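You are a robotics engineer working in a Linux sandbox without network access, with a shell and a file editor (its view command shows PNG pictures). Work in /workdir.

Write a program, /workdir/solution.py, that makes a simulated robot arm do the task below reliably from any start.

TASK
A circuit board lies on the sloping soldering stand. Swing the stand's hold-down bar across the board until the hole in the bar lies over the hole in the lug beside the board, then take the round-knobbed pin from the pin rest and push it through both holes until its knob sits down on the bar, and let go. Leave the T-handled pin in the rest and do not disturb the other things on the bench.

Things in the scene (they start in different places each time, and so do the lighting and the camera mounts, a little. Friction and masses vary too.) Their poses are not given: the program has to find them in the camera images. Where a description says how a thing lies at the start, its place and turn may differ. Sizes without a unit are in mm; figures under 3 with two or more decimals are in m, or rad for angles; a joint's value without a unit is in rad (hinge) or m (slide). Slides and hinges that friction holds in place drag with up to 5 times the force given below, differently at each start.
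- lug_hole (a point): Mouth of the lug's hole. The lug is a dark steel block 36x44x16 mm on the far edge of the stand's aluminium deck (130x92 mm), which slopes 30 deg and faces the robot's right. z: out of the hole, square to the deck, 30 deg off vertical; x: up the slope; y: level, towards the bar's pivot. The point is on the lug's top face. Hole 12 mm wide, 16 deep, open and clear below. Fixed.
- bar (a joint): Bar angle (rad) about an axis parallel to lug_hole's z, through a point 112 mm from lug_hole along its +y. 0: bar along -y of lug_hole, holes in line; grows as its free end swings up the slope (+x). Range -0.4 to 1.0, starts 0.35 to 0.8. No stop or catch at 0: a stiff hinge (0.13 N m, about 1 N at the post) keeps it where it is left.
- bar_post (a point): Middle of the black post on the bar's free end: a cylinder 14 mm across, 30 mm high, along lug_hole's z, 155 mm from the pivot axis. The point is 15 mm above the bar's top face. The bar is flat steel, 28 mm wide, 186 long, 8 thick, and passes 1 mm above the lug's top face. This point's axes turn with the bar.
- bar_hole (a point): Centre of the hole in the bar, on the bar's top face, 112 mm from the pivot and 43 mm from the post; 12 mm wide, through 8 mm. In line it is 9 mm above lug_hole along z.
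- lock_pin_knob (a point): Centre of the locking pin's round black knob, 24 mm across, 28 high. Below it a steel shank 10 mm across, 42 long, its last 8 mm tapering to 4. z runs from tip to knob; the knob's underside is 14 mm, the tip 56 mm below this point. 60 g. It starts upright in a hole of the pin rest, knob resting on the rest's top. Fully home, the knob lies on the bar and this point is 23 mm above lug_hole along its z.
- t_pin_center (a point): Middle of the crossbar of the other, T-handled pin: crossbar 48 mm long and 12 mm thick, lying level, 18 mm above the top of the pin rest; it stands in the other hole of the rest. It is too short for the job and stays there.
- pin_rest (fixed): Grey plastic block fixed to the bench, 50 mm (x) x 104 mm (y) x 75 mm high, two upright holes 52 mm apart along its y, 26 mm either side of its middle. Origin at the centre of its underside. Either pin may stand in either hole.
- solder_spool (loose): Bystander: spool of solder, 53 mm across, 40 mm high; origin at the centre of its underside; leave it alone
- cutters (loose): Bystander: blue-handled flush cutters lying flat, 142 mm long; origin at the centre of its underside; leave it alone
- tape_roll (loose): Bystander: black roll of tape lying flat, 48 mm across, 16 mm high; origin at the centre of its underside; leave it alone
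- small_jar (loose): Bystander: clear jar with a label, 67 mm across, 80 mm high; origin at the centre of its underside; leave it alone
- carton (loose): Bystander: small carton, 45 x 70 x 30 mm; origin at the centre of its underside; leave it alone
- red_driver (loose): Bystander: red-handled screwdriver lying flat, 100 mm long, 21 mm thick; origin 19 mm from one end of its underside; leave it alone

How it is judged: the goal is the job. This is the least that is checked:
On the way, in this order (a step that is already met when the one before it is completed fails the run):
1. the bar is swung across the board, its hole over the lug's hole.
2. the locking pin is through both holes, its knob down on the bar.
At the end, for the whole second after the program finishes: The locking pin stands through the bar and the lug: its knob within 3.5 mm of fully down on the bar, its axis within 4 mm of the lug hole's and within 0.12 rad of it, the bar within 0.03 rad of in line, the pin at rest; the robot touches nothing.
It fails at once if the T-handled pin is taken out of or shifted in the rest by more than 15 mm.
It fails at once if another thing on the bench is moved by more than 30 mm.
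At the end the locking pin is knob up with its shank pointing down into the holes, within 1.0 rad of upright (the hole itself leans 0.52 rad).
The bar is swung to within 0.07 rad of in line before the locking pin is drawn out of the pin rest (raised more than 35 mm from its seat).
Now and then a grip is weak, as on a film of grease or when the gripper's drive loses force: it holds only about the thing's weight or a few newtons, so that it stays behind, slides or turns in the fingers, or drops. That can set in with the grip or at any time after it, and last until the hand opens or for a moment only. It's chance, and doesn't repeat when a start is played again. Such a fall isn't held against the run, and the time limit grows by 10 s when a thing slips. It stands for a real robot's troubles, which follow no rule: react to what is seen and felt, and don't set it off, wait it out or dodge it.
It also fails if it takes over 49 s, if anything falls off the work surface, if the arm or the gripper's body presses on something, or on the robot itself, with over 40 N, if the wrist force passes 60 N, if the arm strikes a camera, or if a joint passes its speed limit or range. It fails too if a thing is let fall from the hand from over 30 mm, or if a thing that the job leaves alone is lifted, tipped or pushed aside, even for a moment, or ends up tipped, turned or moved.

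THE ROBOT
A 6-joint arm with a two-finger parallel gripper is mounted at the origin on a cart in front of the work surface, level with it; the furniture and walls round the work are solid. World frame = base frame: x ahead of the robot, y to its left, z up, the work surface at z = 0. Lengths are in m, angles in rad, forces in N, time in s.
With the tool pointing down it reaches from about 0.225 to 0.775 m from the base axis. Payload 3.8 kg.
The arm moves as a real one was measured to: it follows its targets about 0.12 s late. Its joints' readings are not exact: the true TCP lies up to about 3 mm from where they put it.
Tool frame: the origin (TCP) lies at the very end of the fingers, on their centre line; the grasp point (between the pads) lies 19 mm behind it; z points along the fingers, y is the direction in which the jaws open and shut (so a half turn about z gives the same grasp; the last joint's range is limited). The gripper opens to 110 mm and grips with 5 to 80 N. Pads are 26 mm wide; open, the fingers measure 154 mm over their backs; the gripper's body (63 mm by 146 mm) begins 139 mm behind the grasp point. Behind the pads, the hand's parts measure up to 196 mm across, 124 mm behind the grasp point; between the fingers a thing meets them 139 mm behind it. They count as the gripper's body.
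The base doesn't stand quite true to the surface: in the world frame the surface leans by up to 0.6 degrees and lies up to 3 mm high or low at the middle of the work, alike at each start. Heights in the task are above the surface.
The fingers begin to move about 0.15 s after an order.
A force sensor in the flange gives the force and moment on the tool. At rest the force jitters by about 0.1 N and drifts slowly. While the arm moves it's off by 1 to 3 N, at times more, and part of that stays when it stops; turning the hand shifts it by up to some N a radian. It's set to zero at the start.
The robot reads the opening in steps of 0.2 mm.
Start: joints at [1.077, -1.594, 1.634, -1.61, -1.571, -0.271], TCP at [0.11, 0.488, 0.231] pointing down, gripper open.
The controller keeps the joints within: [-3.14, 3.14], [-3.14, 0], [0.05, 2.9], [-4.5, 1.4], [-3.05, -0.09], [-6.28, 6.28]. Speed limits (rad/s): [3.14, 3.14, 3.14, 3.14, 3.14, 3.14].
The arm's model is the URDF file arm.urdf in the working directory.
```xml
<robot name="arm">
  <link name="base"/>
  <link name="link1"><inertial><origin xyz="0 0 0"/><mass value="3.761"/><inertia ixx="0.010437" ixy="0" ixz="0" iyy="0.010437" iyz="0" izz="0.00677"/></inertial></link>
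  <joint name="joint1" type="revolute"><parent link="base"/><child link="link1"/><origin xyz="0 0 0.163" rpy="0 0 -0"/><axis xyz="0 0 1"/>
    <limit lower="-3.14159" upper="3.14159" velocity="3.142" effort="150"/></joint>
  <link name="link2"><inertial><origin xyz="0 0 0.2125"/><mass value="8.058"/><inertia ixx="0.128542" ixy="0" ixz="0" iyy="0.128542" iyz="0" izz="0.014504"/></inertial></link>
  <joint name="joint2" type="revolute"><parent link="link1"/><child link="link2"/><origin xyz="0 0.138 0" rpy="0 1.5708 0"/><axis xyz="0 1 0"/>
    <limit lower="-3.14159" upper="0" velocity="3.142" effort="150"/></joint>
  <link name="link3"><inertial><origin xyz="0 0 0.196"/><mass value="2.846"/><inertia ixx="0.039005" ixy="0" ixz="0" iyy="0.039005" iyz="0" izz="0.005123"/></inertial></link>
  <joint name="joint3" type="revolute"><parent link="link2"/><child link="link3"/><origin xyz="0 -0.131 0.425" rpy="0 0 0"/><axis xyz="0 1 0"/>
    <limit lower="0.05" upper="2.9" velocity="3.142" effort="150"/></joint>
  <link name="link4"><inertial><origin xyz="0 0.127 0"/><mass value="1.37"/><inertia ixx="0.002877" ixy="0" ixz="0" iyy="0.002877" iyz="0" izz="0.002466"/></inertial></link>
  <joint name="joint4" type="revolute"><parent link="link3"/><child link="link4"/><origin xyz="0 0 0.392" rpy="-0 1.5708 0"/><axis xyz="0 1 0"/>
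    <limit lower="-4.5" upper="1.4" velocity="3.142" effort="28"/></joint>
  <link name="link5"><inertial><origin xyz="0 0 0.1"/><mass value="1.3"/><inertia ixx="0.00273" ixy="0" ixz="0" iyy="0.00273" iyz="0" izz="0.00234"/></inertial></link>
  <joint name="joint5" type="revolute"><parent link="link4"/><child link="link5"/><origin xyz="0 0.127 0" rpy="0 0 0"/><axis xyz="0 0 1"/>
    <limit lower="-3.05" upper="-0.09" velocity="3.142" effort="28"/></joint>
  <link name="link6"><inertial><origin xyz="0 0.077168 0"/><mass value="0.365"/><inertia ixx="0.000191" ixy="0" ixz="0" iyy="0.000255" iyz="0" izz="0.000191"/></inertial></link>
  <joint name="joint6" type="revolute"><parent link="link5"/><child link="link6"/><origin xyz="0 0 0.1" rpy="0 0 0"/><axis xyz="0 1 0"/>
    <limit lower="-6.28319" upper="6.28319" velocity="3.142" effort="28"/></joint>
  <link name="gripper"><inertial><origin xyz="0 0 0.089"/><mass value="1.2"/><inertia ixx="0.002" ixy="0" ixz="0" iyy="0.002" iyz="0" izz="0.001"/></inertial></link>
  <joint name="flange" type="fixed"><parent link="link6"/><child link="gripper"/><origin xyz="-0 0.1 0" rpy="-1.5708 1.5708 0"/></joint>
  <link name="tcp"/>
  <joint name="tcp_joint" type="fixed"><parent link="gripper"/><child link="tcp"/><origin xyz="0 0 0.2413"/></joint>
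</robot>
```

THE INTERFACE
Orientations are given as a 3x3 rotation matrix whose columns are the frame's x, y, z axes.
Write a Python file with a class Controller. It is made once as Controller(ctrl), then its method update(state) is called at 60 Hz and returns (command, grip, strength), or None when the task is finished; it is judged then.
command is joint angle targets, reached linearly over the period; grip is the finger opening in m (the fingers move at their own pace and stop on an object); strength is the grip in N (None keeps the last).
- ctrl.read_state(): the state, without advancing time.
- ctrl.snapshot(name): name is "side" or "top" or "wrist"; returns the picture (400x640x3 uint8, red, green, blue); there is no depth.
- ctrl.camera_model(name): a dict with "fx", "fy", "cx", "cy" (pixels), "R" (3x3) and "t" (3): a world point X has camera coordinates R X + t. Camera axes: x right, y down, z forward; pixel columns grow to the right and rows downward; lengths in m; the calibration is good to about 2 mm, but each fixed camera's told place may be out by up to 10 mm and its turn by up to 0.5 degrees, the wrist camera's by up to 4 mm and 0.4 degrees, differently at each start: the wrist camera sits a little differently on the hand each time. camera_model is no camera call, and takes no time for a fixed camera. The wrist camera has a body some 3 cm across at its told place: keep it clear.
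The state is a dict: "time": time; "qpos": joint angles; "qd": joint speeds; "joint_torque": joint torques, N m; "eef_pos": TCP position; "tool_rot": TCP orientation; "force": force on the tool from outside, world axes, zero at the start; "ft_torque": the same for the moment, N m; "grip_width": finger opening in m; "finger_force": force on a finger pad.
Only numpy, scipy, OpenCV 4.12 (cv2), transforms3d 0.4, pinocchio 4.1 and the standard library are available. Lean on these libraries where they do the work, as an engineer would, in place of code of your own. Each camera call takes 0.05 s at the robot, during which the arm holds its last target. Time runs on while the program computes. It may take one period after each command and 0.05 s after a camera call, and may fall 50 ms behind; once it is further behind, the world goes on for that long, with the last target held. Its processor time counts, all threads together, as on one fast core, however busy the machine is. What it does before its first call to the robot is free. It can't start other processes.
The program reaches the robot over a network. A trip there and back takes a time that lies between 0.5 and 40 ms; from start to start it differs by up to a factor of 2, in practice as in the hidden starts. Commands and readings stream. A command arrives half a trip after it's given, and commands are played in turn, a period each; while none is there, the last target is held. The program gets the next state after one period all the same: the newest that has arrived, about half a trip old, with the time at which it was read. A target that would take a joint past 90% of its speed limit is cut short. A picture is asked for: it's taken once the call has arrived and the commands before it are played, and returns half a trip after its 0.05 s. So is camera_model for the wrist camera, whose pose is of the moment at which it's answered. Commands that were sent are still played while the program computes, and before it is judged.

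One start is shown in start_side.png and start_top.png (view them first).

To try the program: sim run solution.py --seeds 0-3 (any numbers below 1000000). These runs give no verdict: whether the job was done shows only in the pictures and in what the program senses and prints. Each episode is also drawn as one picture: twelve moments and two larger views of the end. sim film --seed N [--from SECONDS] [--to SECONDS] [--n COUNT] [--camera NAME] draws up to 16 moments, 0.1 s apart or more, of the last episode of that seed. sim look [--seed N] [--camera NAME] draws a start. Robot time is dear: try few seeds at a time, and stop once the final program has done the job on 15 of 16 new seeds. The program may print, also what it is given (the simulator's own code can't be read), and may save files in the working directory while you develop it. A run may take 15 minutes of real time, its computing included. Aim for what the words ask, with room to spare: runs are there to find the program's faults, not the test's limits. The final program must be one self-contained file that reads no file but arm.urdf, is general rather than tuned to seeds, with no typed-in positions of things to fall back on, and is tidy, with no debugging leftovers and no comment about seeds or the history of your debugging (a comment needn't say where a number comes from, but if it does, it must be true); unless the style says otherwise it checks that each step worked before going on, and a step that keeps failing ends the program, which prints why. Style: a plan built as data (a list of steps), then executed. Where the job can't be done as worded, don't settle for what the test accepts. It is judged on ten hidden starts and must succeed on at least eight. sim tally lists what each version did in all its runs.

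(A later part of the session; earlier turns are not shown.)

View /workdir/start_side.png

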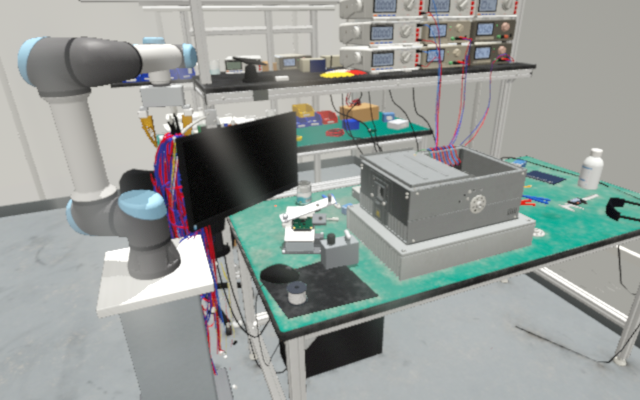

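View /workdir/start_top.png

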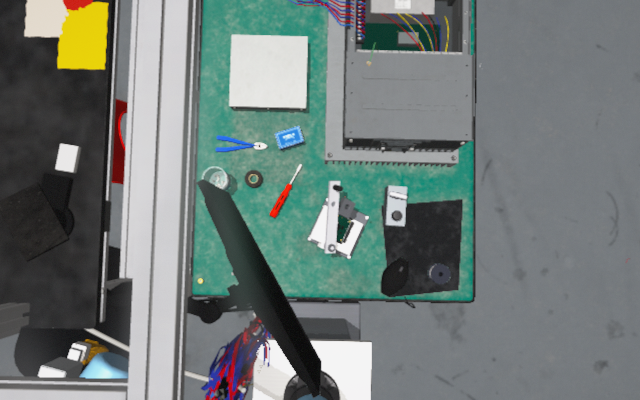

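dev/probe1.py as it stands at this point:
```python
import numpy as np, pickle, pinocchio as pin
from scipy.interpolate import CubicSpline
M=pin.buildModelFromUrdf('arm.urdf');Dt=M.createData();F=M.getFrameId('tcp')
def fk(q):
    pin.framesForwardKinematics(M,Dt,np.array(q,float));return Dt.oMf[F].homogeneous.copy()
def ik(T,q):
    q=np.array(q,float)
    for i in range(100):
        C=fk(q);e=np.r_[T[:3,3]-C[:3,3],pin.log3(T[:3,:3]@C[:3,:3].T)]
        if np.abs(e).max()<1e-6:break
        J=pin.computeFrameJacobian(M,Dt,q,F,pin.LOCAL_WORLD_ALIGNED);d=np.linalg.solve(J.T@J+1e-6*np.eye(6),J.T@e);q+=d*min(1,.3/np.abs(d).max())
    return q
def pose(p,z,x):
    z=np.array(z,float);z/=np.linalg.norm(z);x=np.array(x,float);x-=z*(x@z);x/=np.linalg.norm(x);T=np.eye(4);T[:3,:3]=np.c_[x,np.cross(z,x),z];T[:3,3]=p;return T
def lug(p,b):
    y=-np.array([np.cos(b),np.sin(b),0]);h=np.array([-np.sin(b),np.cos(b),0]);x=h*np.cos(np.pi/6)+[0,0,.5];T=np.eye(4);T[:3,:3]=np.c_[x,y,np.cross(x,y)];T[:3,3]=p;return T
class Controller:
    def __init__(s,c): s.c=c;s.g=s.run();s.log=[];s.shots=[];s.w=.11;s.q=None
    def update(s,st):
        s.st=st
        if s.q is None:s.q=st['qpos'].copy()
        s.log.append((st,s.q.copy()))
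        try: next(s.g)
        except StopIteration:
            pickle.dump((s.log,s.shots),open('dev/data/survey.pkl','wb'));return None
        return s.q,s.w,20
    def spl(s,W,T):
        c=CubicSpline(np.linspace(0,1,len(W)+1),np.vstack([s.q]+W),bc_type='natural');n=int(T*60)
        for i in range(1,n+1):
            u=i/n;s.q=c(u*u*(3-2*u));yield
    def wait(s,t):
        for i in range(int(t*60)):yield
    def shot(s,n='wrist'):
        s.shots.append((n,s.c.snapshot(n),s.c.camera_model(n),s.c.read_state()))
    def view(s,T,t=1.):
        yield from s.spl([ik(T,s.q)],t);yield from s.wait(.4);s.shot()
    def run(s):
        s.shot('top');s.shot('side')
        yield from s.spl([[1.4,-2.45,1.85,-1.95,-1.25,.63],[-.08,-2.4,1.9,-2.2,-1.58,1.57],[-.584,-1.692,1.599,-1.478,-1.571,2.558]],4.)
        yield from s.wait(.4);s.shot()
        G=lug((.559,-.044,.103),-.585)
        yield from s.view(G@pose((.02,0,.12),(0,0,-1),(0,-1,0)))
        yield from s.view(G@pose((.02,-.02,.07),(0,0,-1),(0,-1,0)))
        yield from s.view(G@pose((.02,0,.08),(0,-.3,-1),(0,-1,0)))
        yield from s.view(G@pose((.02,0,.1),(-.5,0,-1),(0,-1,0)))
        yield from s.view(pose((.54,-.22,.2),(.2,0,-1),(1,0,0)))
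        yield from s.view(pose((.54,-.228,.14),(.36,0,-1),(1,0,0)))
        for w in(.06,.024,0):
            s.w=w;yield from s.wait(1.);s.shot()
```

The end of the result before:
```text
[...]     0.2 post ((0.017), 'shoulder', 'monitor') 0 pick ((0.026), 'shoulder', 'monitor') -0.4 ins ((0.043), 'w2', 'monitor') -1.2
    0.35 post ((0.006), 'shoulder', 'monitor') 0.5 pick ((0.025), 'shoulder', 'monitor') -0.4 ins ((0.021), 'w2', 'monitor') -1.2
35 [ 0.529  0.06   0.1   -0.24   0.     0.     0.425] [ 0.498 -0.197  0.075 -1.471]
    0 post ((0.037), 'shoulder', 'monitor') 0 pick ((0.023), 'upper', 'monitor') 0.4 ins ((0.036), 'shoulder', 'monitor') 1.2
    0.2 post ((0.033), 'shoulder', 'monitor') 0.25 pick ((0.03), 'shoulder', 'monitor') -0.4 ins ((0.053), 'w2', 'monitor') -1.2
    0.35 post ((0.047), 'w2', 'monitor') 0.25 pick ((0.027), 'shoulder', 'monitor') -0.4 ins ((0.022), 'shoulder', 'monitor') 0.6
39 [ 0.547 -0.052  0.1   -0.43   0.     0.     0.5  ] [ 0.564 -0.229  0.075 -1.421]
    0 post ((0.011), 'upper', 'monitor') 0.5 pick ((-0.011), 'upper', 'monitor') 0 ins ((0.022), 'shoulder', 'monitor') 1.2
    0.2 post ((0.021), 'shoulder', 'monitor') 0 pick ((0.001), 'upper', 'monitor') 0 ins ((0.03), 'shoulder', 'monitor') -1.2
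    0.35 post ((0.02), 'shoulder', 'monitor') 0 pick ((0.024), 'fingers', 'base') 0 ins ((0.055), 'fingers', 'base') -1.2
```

```bash
cd /workdir; cat > solution.py <<'E'
"""Swing the soldering stand's hold-down bar shut and lock it with the round-knobbed pin.

The top camera finds the stand and the pin rest roughly; the wrist camera then measures each thing
from close by, by fitting a model of its edges. The job itself is PLAN, a list of steps near the end
of the file, which Controller executes.

Units are m, rad, N and s, except that box(), cylinder() and wire() take mm. Poses are 4x4 matrices.
"""
from collections import Counter
from dataclasses import dataclass
from itertools import product
from typing import Callable, Optional

import cv2
import numpy as np
import pinocchio as pin
from numpy.linalg import inv, norm
from scipy.interpolate import CubicSpline
from scipy.optimize import least_squares

cv2.setNumThreads(1)

MM = 1e-3
PERIOD = 1 / 60


class Trouble(Exception):
    """A step did not work; the message says why."""


def require(condition, otherwise):
    if not condition:
        raise Trouble(otherwise)


# ------------------------------------------------------------------------------------------ poses

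def frame(xyz=(0, 0, 0), turn=(0, 0, 0)):
    """A pose from a position and a rotation vector."""
    T = np.eye(4)
    T[:3, :3] = pin.exp3(np.array(turn, float))
    T[:3, 3] = xyz
    return T


def up(height):
    return frame((0, 0, height))


def yaw(angle):
    return frame(turn=(0, 0, angle))


def place(T, points):
    return np.asarray(points) @ T[:3, :3].T + T[:3, 3]


def between(A, B, share):
    """The pose a share of the way along the straight line from A to B."""
    T = frame(A[:3, 3] + share * (B[:3, 3] - A[:3, 3]), share * pin.log3(B[:3, :3] @ A[:3, :3].T))
    T[:3, :3] = T[:3, :3] @ A[:3, :3]
    return T


def grasp(tilt):
    """The tool pointing down a thing's z axis, jaws along its y, wrist and camera leaning to its -x."""
    return frame(turn=(0, -tilt, 0)) @ frame(turn=(np.pi, 0, 0))


# ----------------------------------------------------------------------------- shapes of the things

@dataclass
class Solid:
    """A prism along z, as samples of its top rim. `edges` says which of its edges can be measured:
    those of the "top" face, its "outline", or None. `shade` is how it looks in View.features."""
    rim: np.ndarray
    tangent: np.ndarray
    depth: float
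    corners: np.ndarray
    edges: Optional[str] = "top"
    shade: Optional[tuple] = None


def wire(*corners):
    """A bare edge through the given points."""
    rim, tangent = [], []
    for a, b in zip(np.array(corners[:-1], float), np.array(corners[1:], float)):
        length = norm(b - a)
        for distance in np.arange(3, length - 2.9, 3):
            rim.append(a + (b - a) * distance / length)
            tangent.append((b - a) / length)
    return Solid(np.array(rim) * MM, np.array(tangent), 0, np.empty((0, 3)))


def box(x, y, z, **looks):
    edge = wire(*[(x[i], y[j], z[1]) for i, j in ((0, 0), (1, 0), (1, 1), (0, 1), (0, 0))])
    return Solid(edge.rim, edge.tangent, (z[1] - z[0]) * MM, np.array(list(product(x, y, z))) * MM, **looks)


def cylinder(diameter, z, y=0, hole=False, **looks):
    angle = np.linspace(0, 2 * np.pi, 2 * diameter, endpoint=False)
    rim = (np.c_[np.cos(angle), np.sin(angle), 0 * angle] * diameter / 2 + (0, y, z[1])) * MM
    tangent = np.c_[-np.sin(angle), np.cos(angle), 0 * angle]
    depth = (z[1] - z[0]) * MM
    if hole:
        return Solid(rim, -tangent, depth, np.empty((0, 3)))
    return Solid(rim, tangent, depth, np.vstack([rim, rim - (0, 0, depth)]), **looks)


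# Shades are (greenness, brightness relative to the mat).
MAT, MAT_OR_PAD = (1, 0), (0.6, -0.4)
BRIGHT, LIGHT, GREY, BLACK, BOARD = (0, 0.55), (0, 0.3), (0, -0.2), (0, -1.1), (1, -1)

SLOPE = np.pi / 6
LUG_HEIGHT = 0.1
PIVOT_TO_HOLE, PIVOT_TO_POST = 0.112, 0.155
BAR_TOP = 0.009
POST_RADIUS = 0.007
REST_HEIGHT, REST_HOLE = 0.075, 0.026
KNOB_WIDTH, SHANK_LENGTH = 0.024, 0.042

# Each list runs from the back to the front, as seen from above.
STAND = [box((-74, 55.4), (20.7, 112), (-20, -12), shade=BRIGHT),         # deck
         box((-33.5, 13.9), (27.2, 89.4), (-12, -10.6), shade=BOARD),     # circuit board
         box((-18, 18), (-18, 26), (-16, 0), shade=GREY),                 # lug
         cylinder(12, (-16, 0), hole=True)]
BAR = [box((-14, 14), (-171, 15), (1, 9), shade=BRIGHT),
       cylinder(12, (1, 9), y=-112, hole=True),
       cylinder(20, (9, 12)),                                             # washer on the pivot
       cylinder(14, (9, 39), y=-155, edges="outline", shade=BLACK)]       # post
REST = [box((-25, 25), (-52, 52), (-75, 0), shade=GREY, edges=None),
        box((-25, 25), (-52, 52), (-75, 0), shade=None),
        box((-25, 25), (-52, 52), (0, 0), shade=LIGHT, edges=None)]
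KNOB = cylinder(24, (0, 28), edges="outline", shade=BLACK)                # origin: its underside


def lug_frame(stand):
    """stand: the lug hole's x, y, z, the bearing from pivot to hole, two small leans, the bar's angle."""
    return frame(stand[:3], (*stand[4:6], 0)) @ yaw(stand[3] + np.pi / 2) @ frame(turn=(0, -SLOPE, 0))


def bar_frame(stand, angle):
    return lug_frame(stand) @ frame((0, PIVOT_TO_HOLE, 0), (0, 0, angle))


def stand_parts(stand):
    lug, bar = lug_frame(stand), bar_frame(stand, stand[6])
    return [(solid, lug) for solid in STAND] + [(solid, bar) for solid in BAR]


def rest_frame(rest):
    """rest: x, y, z of the middle of its top, its turn (+y is the knob's end), two small leans, and
    the knob's x and y off the middle of its hole."""
    return frame(rest[:3], (*rest[4:6], 0)) @ yaw(rest[3])


def knob_in_rest(rest):
    return rest_frame(rest) @ frame((rest[6], REST_HOLE + rest[7], 0))


def rest_parts(rest):
    block = rest_frame(rest)
    return [(solid, block) for solid in (REST[0], REST[2], REST[1])] + [(KNOB, knob_in_rest(rest))]


def finger_edges(opening):
    """The edges of both fingers that the wrist camera sees against the background, in the tool frame."""
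    edges = []
    for side in (1, -1):
        y = side * opening / 2 / MM
        edges += [wire((-13, y + side * 0.6, 0), (13, y + side * 0.6, 0)),
                  wire((13, y, -10), (13, y, -75)),
                  wire(*[(-13, y + side * thick, z) for thick, z in ((6, -12), (17.5, -36), (23.5, -52), (31.8, -76))])]
    return edges


def hand_hulls(opening):
    """Corners of the convex pieces of the hand that hide things from the wrist camera."""
    fingers = [[(x, side * (opening / 2 + thick), z) for x in (-0.0135, 0.0135)
                for thick, z in ((0, 0), (0.002, 0), (0.019, -0.036), (0.045, -0.12), (0, -0.12))] for side in (1, -1)]
    return fingers + [list(product((-0.025, 0.04), (-0.1, 0.1), (-0.14, -0.18)))]


# ------------------------------------------------------------------------------------------ vision

class View:
    """A picture, with the pose of the camera that took it and the pieces of the hand in front of it."""

    def __init__(self, image, lens, camera, hulls=()):
        self.image = image.astype(np.float32)
        self.focal = np.array([lens["fx"], lens["fy"]])
        self.centre = np.array([lens["cx"], lens["cy"]])
        self.camera, self.to_camera = camera, inv(camera)
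        self.hidden = np.ones(image.shape[:2], np.uint8)
        self.hidden[3:-3, 3:-3] = 0
        for hull in hulls:
            self.cover(self.hidden, hull)

    def project(self, points):
        seen = place(self.to_camera, points)
        return seen[:, :2] / seen[:, 2:] * self.focal + self.centre

    def point_at(self, pixel, height):
        ray = self.camera[:3, :3] @ np.r_[(pixel - self.centre) / self.focal, 1]
        return self.camera[:3, 3] + ray * (height - self.camera[2, 3]) / ray[2]

    def hull(self, points):
        return cv2.convexHull(self.project(points).astype(np.float32))[:, 0]

    def cover(self, mask, points):
        hull = np.round(self.hull(points)).astype(np.int32)
        cv2.fillConvexPoly(mask, hull, 1)
        cv2.polylines(mask, [hull], True, 1, 4)

    def features(self):
        """Greenness and log brightness relative to the mat: both change little with the lighting."""
        red, green, blue = cv2.split(self.image)
        greenness = np.clip((green - red) / (green + red + 10) / 0.15, 0, 1)
        level = np.log(red + green + blue + 15)
        mat = np.median(level[::4, ::4][greenness[::4, ::4] > 0.9])
        return cv2.merge([greenness, np.clip(level - mat, -1.2, 0.7)])

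    def search(self, model, guesses, span, ground):
        """Paint the model at each guess and slide it up to span pixels over the picture.
        Returns the best guess, moved to its match, and the score (1: just as painted)."""
        features, span = self.features(), np.array(span)
        best, best_score = None, -np.inf
        for guess in guesses:
            patches = [(self.hull(place(T, solid.corners)), solid.shade) for solid, T in model(guess) if solid.shade]
            corners = np.vstack([hull for hull, _ in patches])
            origin = np.floor(corners.min(0)).astype(int) - 4
            size = np.ceil(corners.max(0)).astype(int) + 5 - origin
            painting = np.full((*size[::-1], 2), ground, np.float32)
            used = np.zeros(size[::-1], np.uint8)
            for hull, shade in patches:
                hull = np.round((hull - origin) * 16).astype(np.int32)
                cv2.fillConvexPoly(painting, hull, shade, shift=4)
                cv2.fillConvexPoly(used, hull, 1, shift=4)
            used = cv2.dilate(used, np.ones((7, 7), np.uint8))
            weights = (painting - painting[used > 0].mean(0)) * used[..., None]
            window = cv2.warpAffine(features, np.c_[np.eye(2), span - origin], (size + 2 * span).tolist(),
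                                    flags=cv2.INTER_NEAREST)
            _, score, _, at = cv2.minMaxLoc(cv2.matchTemplate(window, weights, cv2.TM_CCORR) / (weights ** 2).sum())
            if score > best_score:
                best, best_score = np.array(guess, float), score
                best[:3] = self.point_at(self.project([best[:3]])[0] + at - span, best[2])
        return best, best_score

    def expected_edges(self, parts):
        """The edge samples that should show: for each, its part's index, its point in that part's
        frame, its pixel and the edge's normal in the picture."""
        covered = self.hidden.copy()
        samples = []
        for index, (solid, T) in reversed(list(enumerate(parts))):
            if solid.edges:
                foot = solid.rim - (0, 0, solid.depth)
                top, bottom = self.project(place(T, solid.rim)), self.project(place(T, foot))
                along = self.project(place(T, solid.rim + 1e-4 * solid.tangent)) - top
                normal = along[:, ::-1] * (-1, 1) / norm(along, axis=1, keepdims=True)
                to_eye = place(inv(T), self.camera[:3, 3]) - solid.rim
                wall_shows = (to_eye * np.cross(solid.tangent, (0, 0, 1))).sum(1, keepdims=True) > 0
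                if solid.edges == "outline":
                    points, pixels = np.where(wall_shows, foot, solid.rim), np.where(wall_shows, bottom, top)
                    keep = np.ones(len(points), bool)
                else:
                    # A wall seen only a few pixels wide blurs into the rim above it.
                    wall = np.abs(((bottom - top) * normal * wall_shows).sum(1))
                    points, pixels, keep = solid.rim, top, (wall < 0.7) | (wall > 4)
                u, v = np.clip(np.round(pixels), 0, np.array(covered.shape[::-1]) - 1).astype(int).T
                keep &= covered[v, u] == 0
                samples.append((np.full(keep.sum(), index), points[keep], pixels[keep], normal[keep]))
            if len(solid.corners):
                self.cover(covered, place(T, solid.corners))
        return [np.concatenate(column) for column in zip(*samples)]

    def nearest_edges(self, pixels, normals, reach):
        """How far along each normal the best colour edge within reach lies, and whether there is one."""
        steps = np.arange(-reach - 1.5, reach + 1.6, 0.5)
        line = pixels[:, None] + steps[:, None] * normals[:, None]
        along = normals[:, None, ::-1] * (1, -1)
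        profile = np.mean([cv2.remap(self.image, (line + side * along).astype(np.float32), None, cv2.INTER_LINEAR)
                           for side in (-1, 0, 1)], axis=0)
        contrast = norm(profile[:, 3:] - profile[:, :-3], axis=2)
        before, here, after, at = contrast[:, :-2], contrast[:, 1:-1], contrast[:, 2:], steps[1:-4] + 0.75
        score = np.sqrt(here) * ((here >= before) & (here > after) & (here > 8)) * np.exp(-0.5 * (at / reach) ** 2)
        best = score.argmax(1)
        before, here, after = (values[np.arange(len(best)), best] for values in (before, here, after))
        return at[best] + 0.25 * (before - after) / np.minimum(before - 2 * here + after, -1e-6), score.max(1) > 0

    def fit(self, model, guess, spread, reaches=(5, 3, 1.5)):
        """Adjust the model's parameters, known to about guess +- spread, until its edges lie on the
        picture's. Returns them and the share of the expected edges that were found within a pixel."""
        guess, spread = np.array(guess, float), np.array(spread, float)
        change, share = np.zeros(len(guess)), 0.0
        for reach in reaches:
            part, points, pixels, normals = self.expected_edges(model(guess + change * spread))
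            if len(points) < 10:
                return guess, 0.0
            offsets, found = self.nearest_edges(pixels, normals, reach)
            targets = pixels + offsets[:, None] * normals

            def misses(change):
                T = np.array([T for _, T in model(guess + change * spread)])[part]
                world = np.einsum("nij,nj->ni", T[:, :3, :3], points) + T[:, :3, 3]
                return ((self.project(world) - targets) * normals).sum(1)[found]

            def residuals(change):
                miss = misses(change) / (0.25 * reach)
                return np.r_[np.sign(miss) * np.sqrt(np.log1p(miss ** 2)), change]

            change = least_squares(residuals, change, method="lm", ftol=1e-3, xtol=1e-3).x
            share = np.sum(np.abs(misses(change)) < 1) / len(points)
        return guess + change * spread, share


def told_camera(lens):
    T = np.eye(4)
    T[:3, :3], T[:3, 3] = lens["R"], lens["t"]
    return inv(T)


def camera_on_hand(image, lens, told_mount, opening):
    """The wrist camera's true pose in the tool frame, from where it sees the yellow fingers."""
    red, green, blue = cv2.split(image.astype(np.float32))
    yellow = np.clip(600 * (np.minimum(red, 1.3 * green) - blue) / (red + green + blue + 30), 0, 100)
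    view = View(cv2.merge([yellow] * 3), lens, told_mount)
    edges = finger_edges(opening)

    def mount(error):
        return told_mount @ frame(error[:3], error[3:])

    def fingers(error):
        shift = told_mount @ inv(mount(error))
        return [(edge, shift) for edge in edges]

    error, share = view.fit(fingers, np.zeros(6), [0.002] * 3 + [0.004] * 3, reaches=(10, 4, 1.5))
    require(share > 0.6, "the wrist camera does not see the fingers where they should be")
    return mount(error)


# --------------------------------------------------------------------------------------------- arm

def keep_out(centre, half_size, turn=0.0):
    return inv(frame(centre, (0, 0, turn))), np.array(half_size)


def beads(start, end, radius, count):
    return np.c_[np.linspace(start, end, count), np.full(count, radius)]


# The fixed furniture that the arm works between.
FURNITURE = [keep_out((0.332, 0.116, 0.245), (0.248, 0.012, 0.147), 0.532),     # monitor
             keep_out((0.93, -0.205, 0.145), (0.275, 0.15, 0.145)),             # instrument case
             keep_out((0.915, -0.193, 0.05), (0.285, 0.178, 0.05))]             # its plinth

# The arm as spheres (x, y, z, radius) in its joints' frames, and the hand in the tool frame.
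LINK_SPHERES = {2: np.vstack([beads((0, -0.1, 0), (0, 0.01, 0), 0.06, 4), beads((0, 0, 0), (0, 0, 0.425), 0.05, 18)]),
                3: beads((0, 0, 0), (0, 0, 0.392), 0.042, 14),
                4: beads((0, -0.02, 0), (0, 0.127, 0), 0.042, 6),
                5: beads((0, 0, -0.02), (0, 0, 0.1), 0.042, 5),
                6: beads((0, -0.02, 0), (0, 0.1, 0), 0.042, 5)}
HAND_SPHERES = np.vstack([beads((0, -0.05, -0.19), (0, 0.05, -0.19), 0.042, 5),
                          beads((0, -0.06, -0.14), (0, 0.06, -0.14), 0.025, 6),
                          beads((0, 0.02, -0.012), (0, 0.04, -0.12), 0.016, 6),
                          beads((0, -0.02, -0.012), (0, -0.04, -0.12), 0.016, 6),
                          [(-0.068, 0, -0.222, 0.022)]])

# Joint angles leading from the start over the monitor, under the overhead beam, to above the bench.
CROSSING = np.array([(1.4, -2.45, 1.85, -1.95, -1.25, 0.63),
                     (-0.08, -2.4, 1.9, -2.2, -1.58, 1.57),
                     (-0.58, -1.69, 1.6, -1.48, -1.57, 2.56)])


class Kinematics:
    def __init__(self):
        self.model = pin.buildModelFromUrdf("arm.urdf")
        self.data = self.model.createData()
        self.tcp = self.model.getFrameId("tcp")

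    def pose(self, q):
        pin.framesForwardKinematics(self.model, self.data, q)
        return self.data.oMf[self.tcp].homogeneous

    def joints(self, T, near):
        """The joint angles for a tool pose, or None if it is out of reach."""
        q = near.copy()
        for _ in range(40):
            now = self.pose(q)
            error = np.r_[T[:3, 3] - now[:3, 3], pin.log3(T[:3, :3] @ now[:3, :3].T)]
            if np.abs(error).max() < 1e-5:
                inside = (q > self.model.lowerPositionLimit + 0.05) & (q < self.model.upperPositionLimit - 0.05)
                return q if inside.all() else None
            J = pin.computeFrameJacobian(self.model, self.data, q, self.tcp, pin.LOCAL_WORLD_ALIGNED)
            step = np.linalg.solve(J.T @ J + 1e-6 * np.eye(6), J.T @ error)
            q += step * min(1, 0.4 / np.abs(step).max())
        return None

    def room(self, T):
        """The gap between the robot and the furniture with the tool at T. The upper arm cannot get
        far from the monitor and strays little from where it is planned, so its gap counts double."""
        q = self.joints(T, CROSSING[-1])
        if q is None:
            return -1.0
        groups = [(self.data.oMi[joint].homogeneous, spheres) for joint, spheres in LINK_SPHERES.items()]
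        groups.append((T, HAND_SPHERES))
        centres = np.vstack([place(F, spheres[:, :3]) for F, spheres in groups])
        radii = np.concatenate([spheres[:, 3] for _, spheres in groups])
        gaps = np.min([norm(np.maximum(np.abs(place(to_box, centres)) - half_size, 0), axis=1)
                       for to_box, half_size in FURNITURE], axis=0) - radii
        gaps[:len(LINK_SPHERES[2])] *= 2
        return gaps.min()

    def roomiest(self, options, poses, cost):
        """The option whose poses keep best clear of the furniture, less its cost; and that merit."""
        merits = [min(0.04, *map(self.room, poses(option))) - cost(option) for option in options]
        return options[int(np.argmax(merits))], max(merits)


class Robot:
    """Motions and senses. Motions are generators that yield once per control period."""

    def __init__(self, ctrl):
        self.ctrl = ctrl
        self.kinematics = Kinematics()
        self.state = ctrl.read_state()
        self.q = np.array(self.state["qpos"])
        self.opening, self.strength = self.state["grip_width"], 20.0
        self.lens = ctrl.camera_model("wrist")
        self.mount = inv(self.pose) @ told_camera(self.lens)

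    @property
    def pose(self):
        return self.kinematics.pose(np.array(self.state["qpos"]))

    @property
    def target(self):
        return self.kinematics.pose(self.q)

    @property
    def width(self):
        return self.state["grip_width"]

    def calibrate_wrist_camera(self):
        self.mount = camera_on_hand(self.ctrl.snapshot("wrist"), self.lens, self.mount, self.width)

    def wrist_view(self):
        pose = self.pose
        return View(self.ctrl.snapshot("wrist"), self.lens, pose @ self.mount,
                    [place(pose, hull) for hull in hand_hulls(self.width)])

    def fixed_view(self, name):
        lens = self.ctrl.camera_model(name)
        return View(self.ctrl.snapshot(name), lens, told_camera(lens))

    def aim(self, T):
        q = self.kinematics.joints(T, self.q)
        require(q is not None, "the pose is out of reach")
        self.q = q

    def settle(self):
        for _ in range(45):
            yield
            if np.abs(self.state["qpos"] - self.q).max() < 3e-4:
                return

    def set_fingers(self, opening):
        """Move the fingers and wait until they arrive or stop on something."""
        self.opening = opening
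        widths = []
        while abs(self.width - opening) > 0.6 * MM and (len(widths) < 24 or np.ptp(widths[-8:]) > 0.3 * MM):
            widths.append(self.width)
            yield

    def travel(self, waypoints, seconds):
        """A smooth move in joint space."""
        spline = CubicSpline(np.linspace(0, 1, len(waypoints) + 1), np.vstack([self.q, waypoints]), bc_type="natural")
        for u in np.linspace(0, 1, round(seconds / PERIOD)):
            self.q = spline(u * u * (3 - 2 * u))
            yield

    def follow(self, path, seconds, force_limit=15.0):
        """Take the tool along path(0..1); if it meets more than force_limit, back off and give up."""
        bias, trail = np.array(self.state["force"]), [self.q]
        for u in np.linspace(0, 1, max(round(seconds / PERIOD), 15))[1:]:
            self.aim(path(u * u * (3 - 2 * u)))
            trail.append(self.q)
            yield
            force = norm(self.state["force"] - bias)
            if force > force_limit:
                yield from self.travel(trail[-20:][:1], 0.25)
                yield from self.settle()
                raise Trouble(f"the hand ran into something ({force:.0f} N)")

    def move(self, goal, speed=0.2):
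        """A straight move at a mean speed, turning at up to 0.8 rad/s."""
        start = self.target
        distance, angle = norm(goal[:3, 3] - start[:3, 3]), norm(pin.log3(goal[:3, :3] @ start[:3, :3].T))
        yield from self.follow(lambda s: between(start, goal, s), 0.2 + max(distance / speed, angle / 0.8))

    def push_along(self, direction, distance, speed, stop_force, bias):
        """Advance slowly, giving way to sideways forces, until something resists with stop_force.
        Returns whether something did."""
        T = self.target
        for _ in range(int(distance / speed / PERIOD)):
            force = self.state["force"] - bias
            resistance = -force @ direction
            if resistance > stop_force:
                return True
            sideways = force + resistance * direction
            give = sideways * max(0, 1 - 2.0 / max(norm(sideways), 1e-6)) * 0.4 * MM
            T[:3, 3] += (direction * speed / (1 + max(0, norm(force) - 4) / 3) + give) * PERIOD
            self.aim(T)
            yield
        return False


# --------------------------------------------------------------------------------------------- job

POST_OPENING = 0.034        # the fingers straddle the post without gripping it
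KNOB_OPENING = 0.044
GRIP_HEIGHT = 0.009         # of the finger tips above the face that the post or the knob stands on
LOOK_HEIGHT = 0.075
IN_LINE = 0.01              # the bar's angle is good enough within this
AIM_GAP = 0.025             # between the pin's tip and the bar while the last picture is taken
CARRY_GAP = 0.05

STAND_SPREAD = (0.01, 0.01, 0.004, 0.05, 0.008, 0.008, 0.1)
REST_SPREAD = (0.01, 0.01, 0.004, 0.1, 0.008, 0.008, 0.001, 0.001)


class Job:
    """What is known about the scene, and the actions and checks that PLAN is made of."""

    def __init__(self, robot):
        self.robot = robot
        self.stand = self.rest = None
        self.post_hand = None       # the tool's turn on the post
        self.knob_hand = None       # the tool's turn on the knob
        self.insert_roll = None     # the hand's turn about the pin at the stand
        self.held = None            # the pin's pose in the tool frame

    # Finding things

    def survey(self):
        self.robot.calibrate_wrist_camera()
        view = self.robot.fixed_view("top")
        middle = (0.56, 0.0)        # of the part of the bench that is searched
        guesses = [(*middle, LUG_HEIGHT, bearing, 0, 0, 0.57) for bearing in np.arange(-1.1, 0.3, 0.15)]
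        stand, _ = view.search(stand_parts, guesses, (90, 65), MAT)
        guesses = [(*stand[:3], stand[3] + turn, 0, 0, angle)
                   for turn in np.linspace(-0.15, 0.15, 7) for angle in np.linspace(0.37, 0.78, 6)]
        self.stand, score = view.search(stand_parts, guesses, (5, 5), MAT)
        require(score > 0.4, "the top camera does not show the stand")
        guesses = [(middle[0], middle[1] - 0.18, REST_HEIGHT, end + turn, 0, 0, 0, 0)
                   for end in (-np.pi / 2, np.pi / 2) for turn in np.linspace(-0.5, 0.5, 9)]
        self.rest, score = view.search(rest_parts, guesses, (60, 45), MAT_OR_PAD)
        require(score > 0.4, "the top camera does not show the pin rest")
        yield

    def cross(self):
        self.robot.opening = POST_OPENING
        yield from self.robot.travel(CROSSING, 3.8)

    def measure_stand(self, view):
        stand, share = view.fit(stand_parts, self.stand, STAND_SPREAD)
        require(share > 0.55, f"the stand is not where it was expected ({share:.0%} of its edges found)")
        self.stand = stand

    # The bar

    def over_post(self, angle, height, sideways=0.0, hand=None):
        post = bar_frame(self.stand, angle) @ frame((sideways, -PIVOT_TO_POST, BAR_TOP + height))
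        return post @ (self.post_hand if hand is None else hand)

    def find_stand(self):
        robot = self.robot

        def hand(option):
            return yaw(option[0] - np.pi / 2) @ grasp(option[1])

        option, _ = robot.kinematics.roomiest(
            list(product((-0.4, -0.2, 0, 0.2, 0.4), (0, 0.1, 0.2, 0.3))),
            lambda option: [self.over_post(angle, height, hand=hand(option))
                            for angle in (0, self.stand[6]) for height in (GRIP_HEIGHT, LOOK_HEIGHT)],
            lambda option: 0.01 * (abs(option[0]) + abs(option[1] - 0.1)))
        self.post_hand = hand(option)
        yield from robot.move(self.over_post(self.stand[6], LOOK_HEIGHT + 0.02))
        yield from robot.settle()
        view = robot.wrist_view()
        guesses = [self.stand + (0, 0, 0, turn, 0, 0, swing) for turn in (-0.04, 0, 0.04) for swing in (-0.06, 0, 0.06)]
        self.stand, _ = view.search(stand_parts, guesses, (35, 35), MAT)
        self.measure_stand(view)

    def swing_bar(self):
        """Straddle the post and push it round with the inside of one finger."""
        robot, start = self.robot, self.stand[6]
        if abs(start) < IN_LINE:
            return
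        play = np.sign(start) * (POST_OPENING / 2 - POST_RADIUS)
        end = -play / PIVOT_TO_POST / np.sin(np.arctan2(abs(self.post_hand[0, 1]), abs(self.post_hand[1, 1])))
        yield from robot.move(self.over_post(start, LOOK_HEIGHT - 0.025))
        yield from robot.move(self.over_post(start, GRIP_HEIGHT), speed=0.07)
        try:
            yield from robot.follow(lambda s: self.over_post(start + s * (end - start), GRIP_HEIGHT),
                                    0.6 + 2.4 * abs(end - start), force_limit=25)
            yield from robot.settle()
            yield from robot.move(self.over_post(0, GRIP_HEIGHT))
        finally:
            pass
        self.stand[6] = 0
        yield from robot.move(self.over_post(0, LOOK_HEIGHT - 0.025))
        yield from robot.settle()

    def check_bar(self):
        self.measure_stand(self.robot.wrist_view())
        require(abs(self.stand[6]) < IN_LINE, f"the bar is {self.stand[6]:.3f} rad out of line")

    # The pin

    def seat(self, gap, roll):
        """The pose of the pin with its knob a gap above the bar."""
        return lug_frame(self.stand) @ up(BAR_TOP + gap) @ yaw(roll - np.pi / 2)

    def knob(self):
        """The pose of the pin in the rest, its x axis along the rest and away from the robot."""
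        T = knob_in_rest(self.rest)
        return T @ yaw(np.copysign(np.pi / 2, T[0, 1]))

    def find_pin(self):
        robot, kinematics = self.robot, self.robot.kinematics
        options = []
        for tilt in (0.15, 0.25, 0.35):
            hand = up(GRIP_HEIGHT) @ grasp(tilt)
            pick, pick_merit = kinematics.roomiest(
                (-0.3, -0.15, 0, 0.15, 0.3),
                lambda roll: [self.knob() @ up(gap) @ yaw(roll) @ hand for gap in (0, LOOK_HEIGHT)],
                lambda roll: 0.01 * abs(roll))
            insert, insert_merit = kinematics.roomiest(
                np.linspace(-1.2, 1.2, 9),
                lambda roll: [self.seat(gap, roll) @ hand for gap in (0, SHANK_LENGTH + CARRY_GAP)],
                lambda roll: 0.01 * abs(roll))
            options.append((min(pick_merit, insert_merit) + 0.03 * tilt, tilt, pick, insert))
        _, tilt, pick, self.insert_roll = max(options)
        self.held = inv(up(GRIP_HEIGHT) @ grasp(tilt))
        self.knob_hand = yaw(pick) @ inv(self.held)
        robot.opening = KNOB_OPENING
        yield from robot.move(up(0.03) @ robot.target)
        yield from robot.move(self.knob() @ up(LOOK_HEIGHT) @ self.knob_hand @ frame((0.012, 0, 0)))
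        yield from robot.settle()
        view = robot.wrist_view()
        guesses = [self.rest + (0, 0, 0, turn, 0, 0, 0, 0) for turn in (-0.08, 0, 0.08)]
        rest, _ = view.search(rest_parts, guesses, (35, 35), MAT_OR_PAD)
        rest, share = view.fit(rest_parts, rest, REST_SPREAD)
        require(share > 0.55, f"the pin rest is not where it was expected ({share:.0%} of its edges found)")
        self.rest = rest

    def grip_pin(self):
        robot = self.robot
        yield from robot.move(self.knob() @ up(0.035) @ self.knob_hand)
        yield from robot.move(self.knob() @ self.knob_hand, speed=0.06)
        yield from robot.settle()
        yield from robot.set_fingers(0.0)
        robot.wrist_view()

    def check_grip(self):
        require(abs(self.robot.width - KNOB_WIDTH) < 0.003, "the knob is not between the fingers")

    def draw_pin(self):
        robot = self.robot
        yield from robot.move(self.knob() @ up(0.025) @ self.knob_hand, speed=0.06)
        yield from robot.settle()
        robot.wrist_view()

    def carry_pin(self):
        robot = self.robot
        yield from robot.move(self.knob() @ up(SHANK_LENGTH + 0.06) @ self.knob_hand, speed=0.12)
        yield from robot.move(self.seat(SHANK_LENGTH + CARRY_GAP, self.insert_roll) @ inv(self.held), speed=0.16)
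        yield from robot.move(self.seat(SHANK_LENGTH + AIM_GAP, self.insert_roll) @ inv(self.held), speed=0.08)
        yield from robot.settle()

    def insert_pin(self):
        robot = self.robot
        self.measure_stand(robot.wrist_view())
        yield from robot.move(self.seat(SHANK_LENGTH + 0.004, self.insert_roll) @ inv(self.held), speed=0.05)
        yield from robot.settle()
        robot.wrist_view()
        bias, down = np.array(robot.state["force"]), -lug_frame(self.stand)[:3, 2]
        if not (yield from robot.push_along(down, SHANK_LENGTH, 0.02, 8, bias)):
            yield from robot.push_along(down, 0.012, 0.008, 6, bias)
        yield from robot.settle()
        gap = (inv(self.seat(0, 0)) @ robot.pose @ self.held)[2, 3]
        require(gap < 0.005, f"the pin stopped {gap / MM:.0f} mm short")

    def let_go(self):
        robot = self.robot
        yield from robot.set_fingers(0.036)
        yield from robot.move(self.seat(0.055, self.insert_roll) @ inv(self.held), speed=0.1)
        yield from robot.settle()
        robot.wrist_view()


# -------------------------------------------------------------------------------------------- plan

@dataclass
class Step:
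    """`action` moves the robot, `check` tests the result; either may raise Trouble. The plan then
    goes back to the step named `resume` (by default this one), until this one has failed `tries` times."""
    name: str
    action: Callable
    check: Optional[Callable] = None
    resume: Optional[str] = None
    tries: int = 3


PLAN = [
    Step("survey the bench", Job.survey),
    Step("cross over the monitor", Job.cross),
    Step("find the stand", Job.find_stand),
    Step("swing the bar", Job.swing_bar, Job.check_bar, tries=4),
    Step("find the pin", Job.find_pin),
    Step("grip the pin", Job.grip_pin, Job.check_grip, tries=1),
    Step("draw the pin", Job.draw_pin, Job.check_grip, tries=1),
    Step("carry the pin", Job.carry_pin, Job.check_grip, tries=1),
    Step("push the pin home", Job.insert_pin, tries=1),
    Step("let go", Job.let_go),
]


class Controller:
    def __init__(self, ctrl):
        self.robot = Robot(ctrl)
        self.job = Job(self.robot)
        self.periods = self.execute(PLAN)

    def execute(self, plan):
        names, failures, index = [step.name for step in plan], Counter(), 0
        while index < len(plan):
            step = plan[index]
            try:
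                yield from step.action(self.job)
                if step.check:
                    step.check(self.job)
            except Trouble as trouble:
                failures[step.name] += 1
                print(f"{self.robot.state['time']:5.1f} s  {step.name}: {trouble}")
                if failures[step.name] >= step.tries:
                    print(f"Giving up: '{step.name}' failed {step.tries} times.")
                    return
                index = names.index(step.resume or step.name)
            else:
                index += 1
        print(f"{self.robot.state['time']:5.1f} s  done")

    def update(self, state):
        self.robot.state = state
        try:
            next(self.periods)
        except StopIteration:
            return None
        return self.robot.q, self.robot.opening, self.robot.strength
E
cat > dev/hooks.py <<'E'


# ---- development hooks
import pickle as _pk, time as _tm
_LOG = dict(ticks=[], fits=[], views=[])
_fit, _search, _init = View.fit, View.search, View.__init__
def _vinit(self, image, lens, camera, hulls=()):
    _init(self, image, lens, camera, hulls)
    self.n = len(_LOG['views']); r = _LOG.get('robot')
    _LOG['views'].append(dict(image=image, lens=lens, camera=camera, hulls=hulls, t=r.state['time'] if r else 0, pose=r.pose if r else None, width=r.width if r else None))
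def _vfit(self, model, guess, spread, **k):
    t = _tm.process_time(); p, s = _fit(self, model, guess, spread, **k)
    print(f"   t={_LOG['views'][self.n]['t']:.1f} view {self.n} fit {model.__name__} share {s:.2f} cpu {_tm.process_time()-t:.2f}", np.round(p, 4).tolist(), 'moved', np.round((p-guess)*1000, 1).tolist())
    _LOG['fits'].append((self.n, self.expected_edges(model(p))[2])); return p, s
def _vsearch(self, model, *a, **k):
    t = _tm.process_time(); p, s = _search(self, model, *a, **k)
    print(f"   view {self.n} search {model.__name__} {s:.2f} cpu {_tm.process_time()-t:.2f}", np.round(p, 3).tolist()); return p, s
View.__init__, View.fit, View.search = _vinit, _vfit, _vsearch
_C = Controller
class Controller(_C):
    def __init__(self, ctrl):
        super().__init__(ctrl); _LOG['robot'] = self.robot
    def update(self, state):
        try:
            out = super().update(state)
        except Exception:
            import traceback; print(traceback.format_exc()); out = None
        _LOG['ticks'].append((state, self.robot.q.copy(), self.robot.opening))
        if out is None or (state['time'] > 47 and not _LOG.get('saved')):
            _LOG['saved'] = 1
            d = {k: v for k, v in _LOG.items() if k != 'robot'}; d['job'] = {k: v for k, v in vars(self.job).items() if k != 'robot'}; d['mount'] = self.robot.mount
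            name = 'dev/data/run_%d.pkl' % (_tm.time() * 1000 % 1e9); _pk.dump(d, open(name, 'wb')); print('   log', name)
        return out
E
cat > dev/off.py <<'E'
import sys,os;os.chdir('/workdir');sys.path.insert(0,'/workdir')
from solution import *
import pickle,time
np.set_printoptions(precision=4,suppress=True,linewidth=170)
log,sh=pickle.load(open('dev/data/survey.pkl','rb'))
def tcp(st):
    T=np.eye(4);T[:3,:3]=st['tool_rot'];T[:3,3]=st['eef_pos'];return T
M0=inv(tcp(sh[3][3]))@told_camera(sh[3][2]);lens=sh[3][2]
E=[]
for i in range(40):
    t=time.process_time();M=camera_on_hand(cv2.imread(f'dev/looks/wrist_{i}.png')[:,:,::-1],lens,M0,.1104);D=inv(M0)@M;E.append(np.r_[D[:3,3],pin.log3(D[:3,:3])]*1000)
    if i==2:M2=M
    if i<8:print(i,E[-1].round(1),time.process_time()-t)
print(np.mean(E,0),np.std(E,0))
for i in (2,3,4,5,6,7,8,9,10):
    T=tcp(sh[i][3]);v=View(sh[i][1],lens,T@M2,[place(T,h) for h in hand_hulls(sh[i][3]['grip_width'])])
    t=time.process_time();p,s=v.search(stand_parts,[(.56,-.04,.1,-.68,0,0,.65)],(35,35),MAT);p,s2=v.fit(stand_parts,p,STAND_SPREAD);print(i,round(s,2),round(s2,2),p,round(time.process_time()-t,2))
    if i in(7,8,9,10):
        p,s=v.search(rest_parts,[(.54,-.22,.075,-1.65,0,0,0,0)],(35,35),MAT_OR_PAD);p,s2=v.fit(rest_parts,p,REST_SPREAD);print('    rest',round(s,2),round(s2,2),p)
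E
python3 dev/off.py
```

```text
0 [-0.5 -0.5 -0.7  4.   2.6  6. ] 0.11280482699999994
1 [ 3.3  0.1 -0.9  3.9  1.3  4.9] 0.055347187000000186
2 [ 0.4 -0.9 -2.6  2.7 -1.5 -0.7] 0.04660384499999992
3 [0.6 1.4 0.5 3.3 1.4 4. ] 0.043654391999999875
4 [ 0.9  3.4 -2.9  4.5 -0.1  7.1] 0.04954223899999999
5 [ 0.1  4.4 -0.8  1.1 -1.7  0.9] 0.04843138700000016
6 [-0.5  1.   2.   5.   1.   5.2] 0.04237484300000016
7 [ 2.5  1.4  0.3  4.6 -2.8  7. ] 0.04599882200000005
[ 0.9107  1.1187 -0.5258  2.6221 -0.0459  2.8933] [1.413  1.666  1.6456 1.9687 2.2814 2.8836]
2 0.32 0.98 [ 0.5543 -0.0461  0.1011 -0.6514  0.001  -0.0032  0.6239] 0.04
3 0.74 0.95 [ 0.5552 -0.05    0.1016 -0.6551 -0.0033 -0.0167  0.6199] 0.04
4 0.74 0.96 [ 0.5547 -0.0502  0.1016 -0.6574 -0.0056 -0.0214  0.6189] 0.04
5 0.73 0.93 [ 0.5538 -0.0496  0.1016 -0.6542 -0.0061 -0.0131  0.6215] 0.04
6 0.64 0.87 [ 0.5551 -0.0477  0.1007 -0.6518  0.0006 -0.0043  0.618 ] 0.05
7 0.68 0.97 [ 0.552  -0.0486  0.1013 -0.6572 -0.0063 -0.013   0.6199] 0.04
    rest 0.73 0.87 [ 0.5314 -0.2302  0.0824 -1.645  -0.0009 -0.0068  0.0001 -0.0016]
8 0.59 0.94 [ 0.5518 -0.0482  0.1    -0.6521 -0.002  -0.0103  0.6194] 0.05
    rest 0.64 0.87 [ 0.531  -0.2305  0.0816 -1.6473 -0.0037 -0.0119  0.0001 -0.0015]
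9 0.64 0.95 [ 0.5519 -0.0482  0.1    -0.6518 -0.0027 -0.0095  0.6197] 0.05
    rest 0.73 0.85 [ 0.5309 -0.2305  0.082  -1.6474 -0.0025 -0.0108 -0.     -0.0016]
10 0.64 0.94 [ 0.5518 -0.0482  0.0999 -0.6521 -0.0023 -0.0094  0.6199] 0.05
    rest 0.76 0.86 [ 0.5309 -0.2305  0.0817 -1.6461  0.0036 -0.0078  0.001   0.0002]
```

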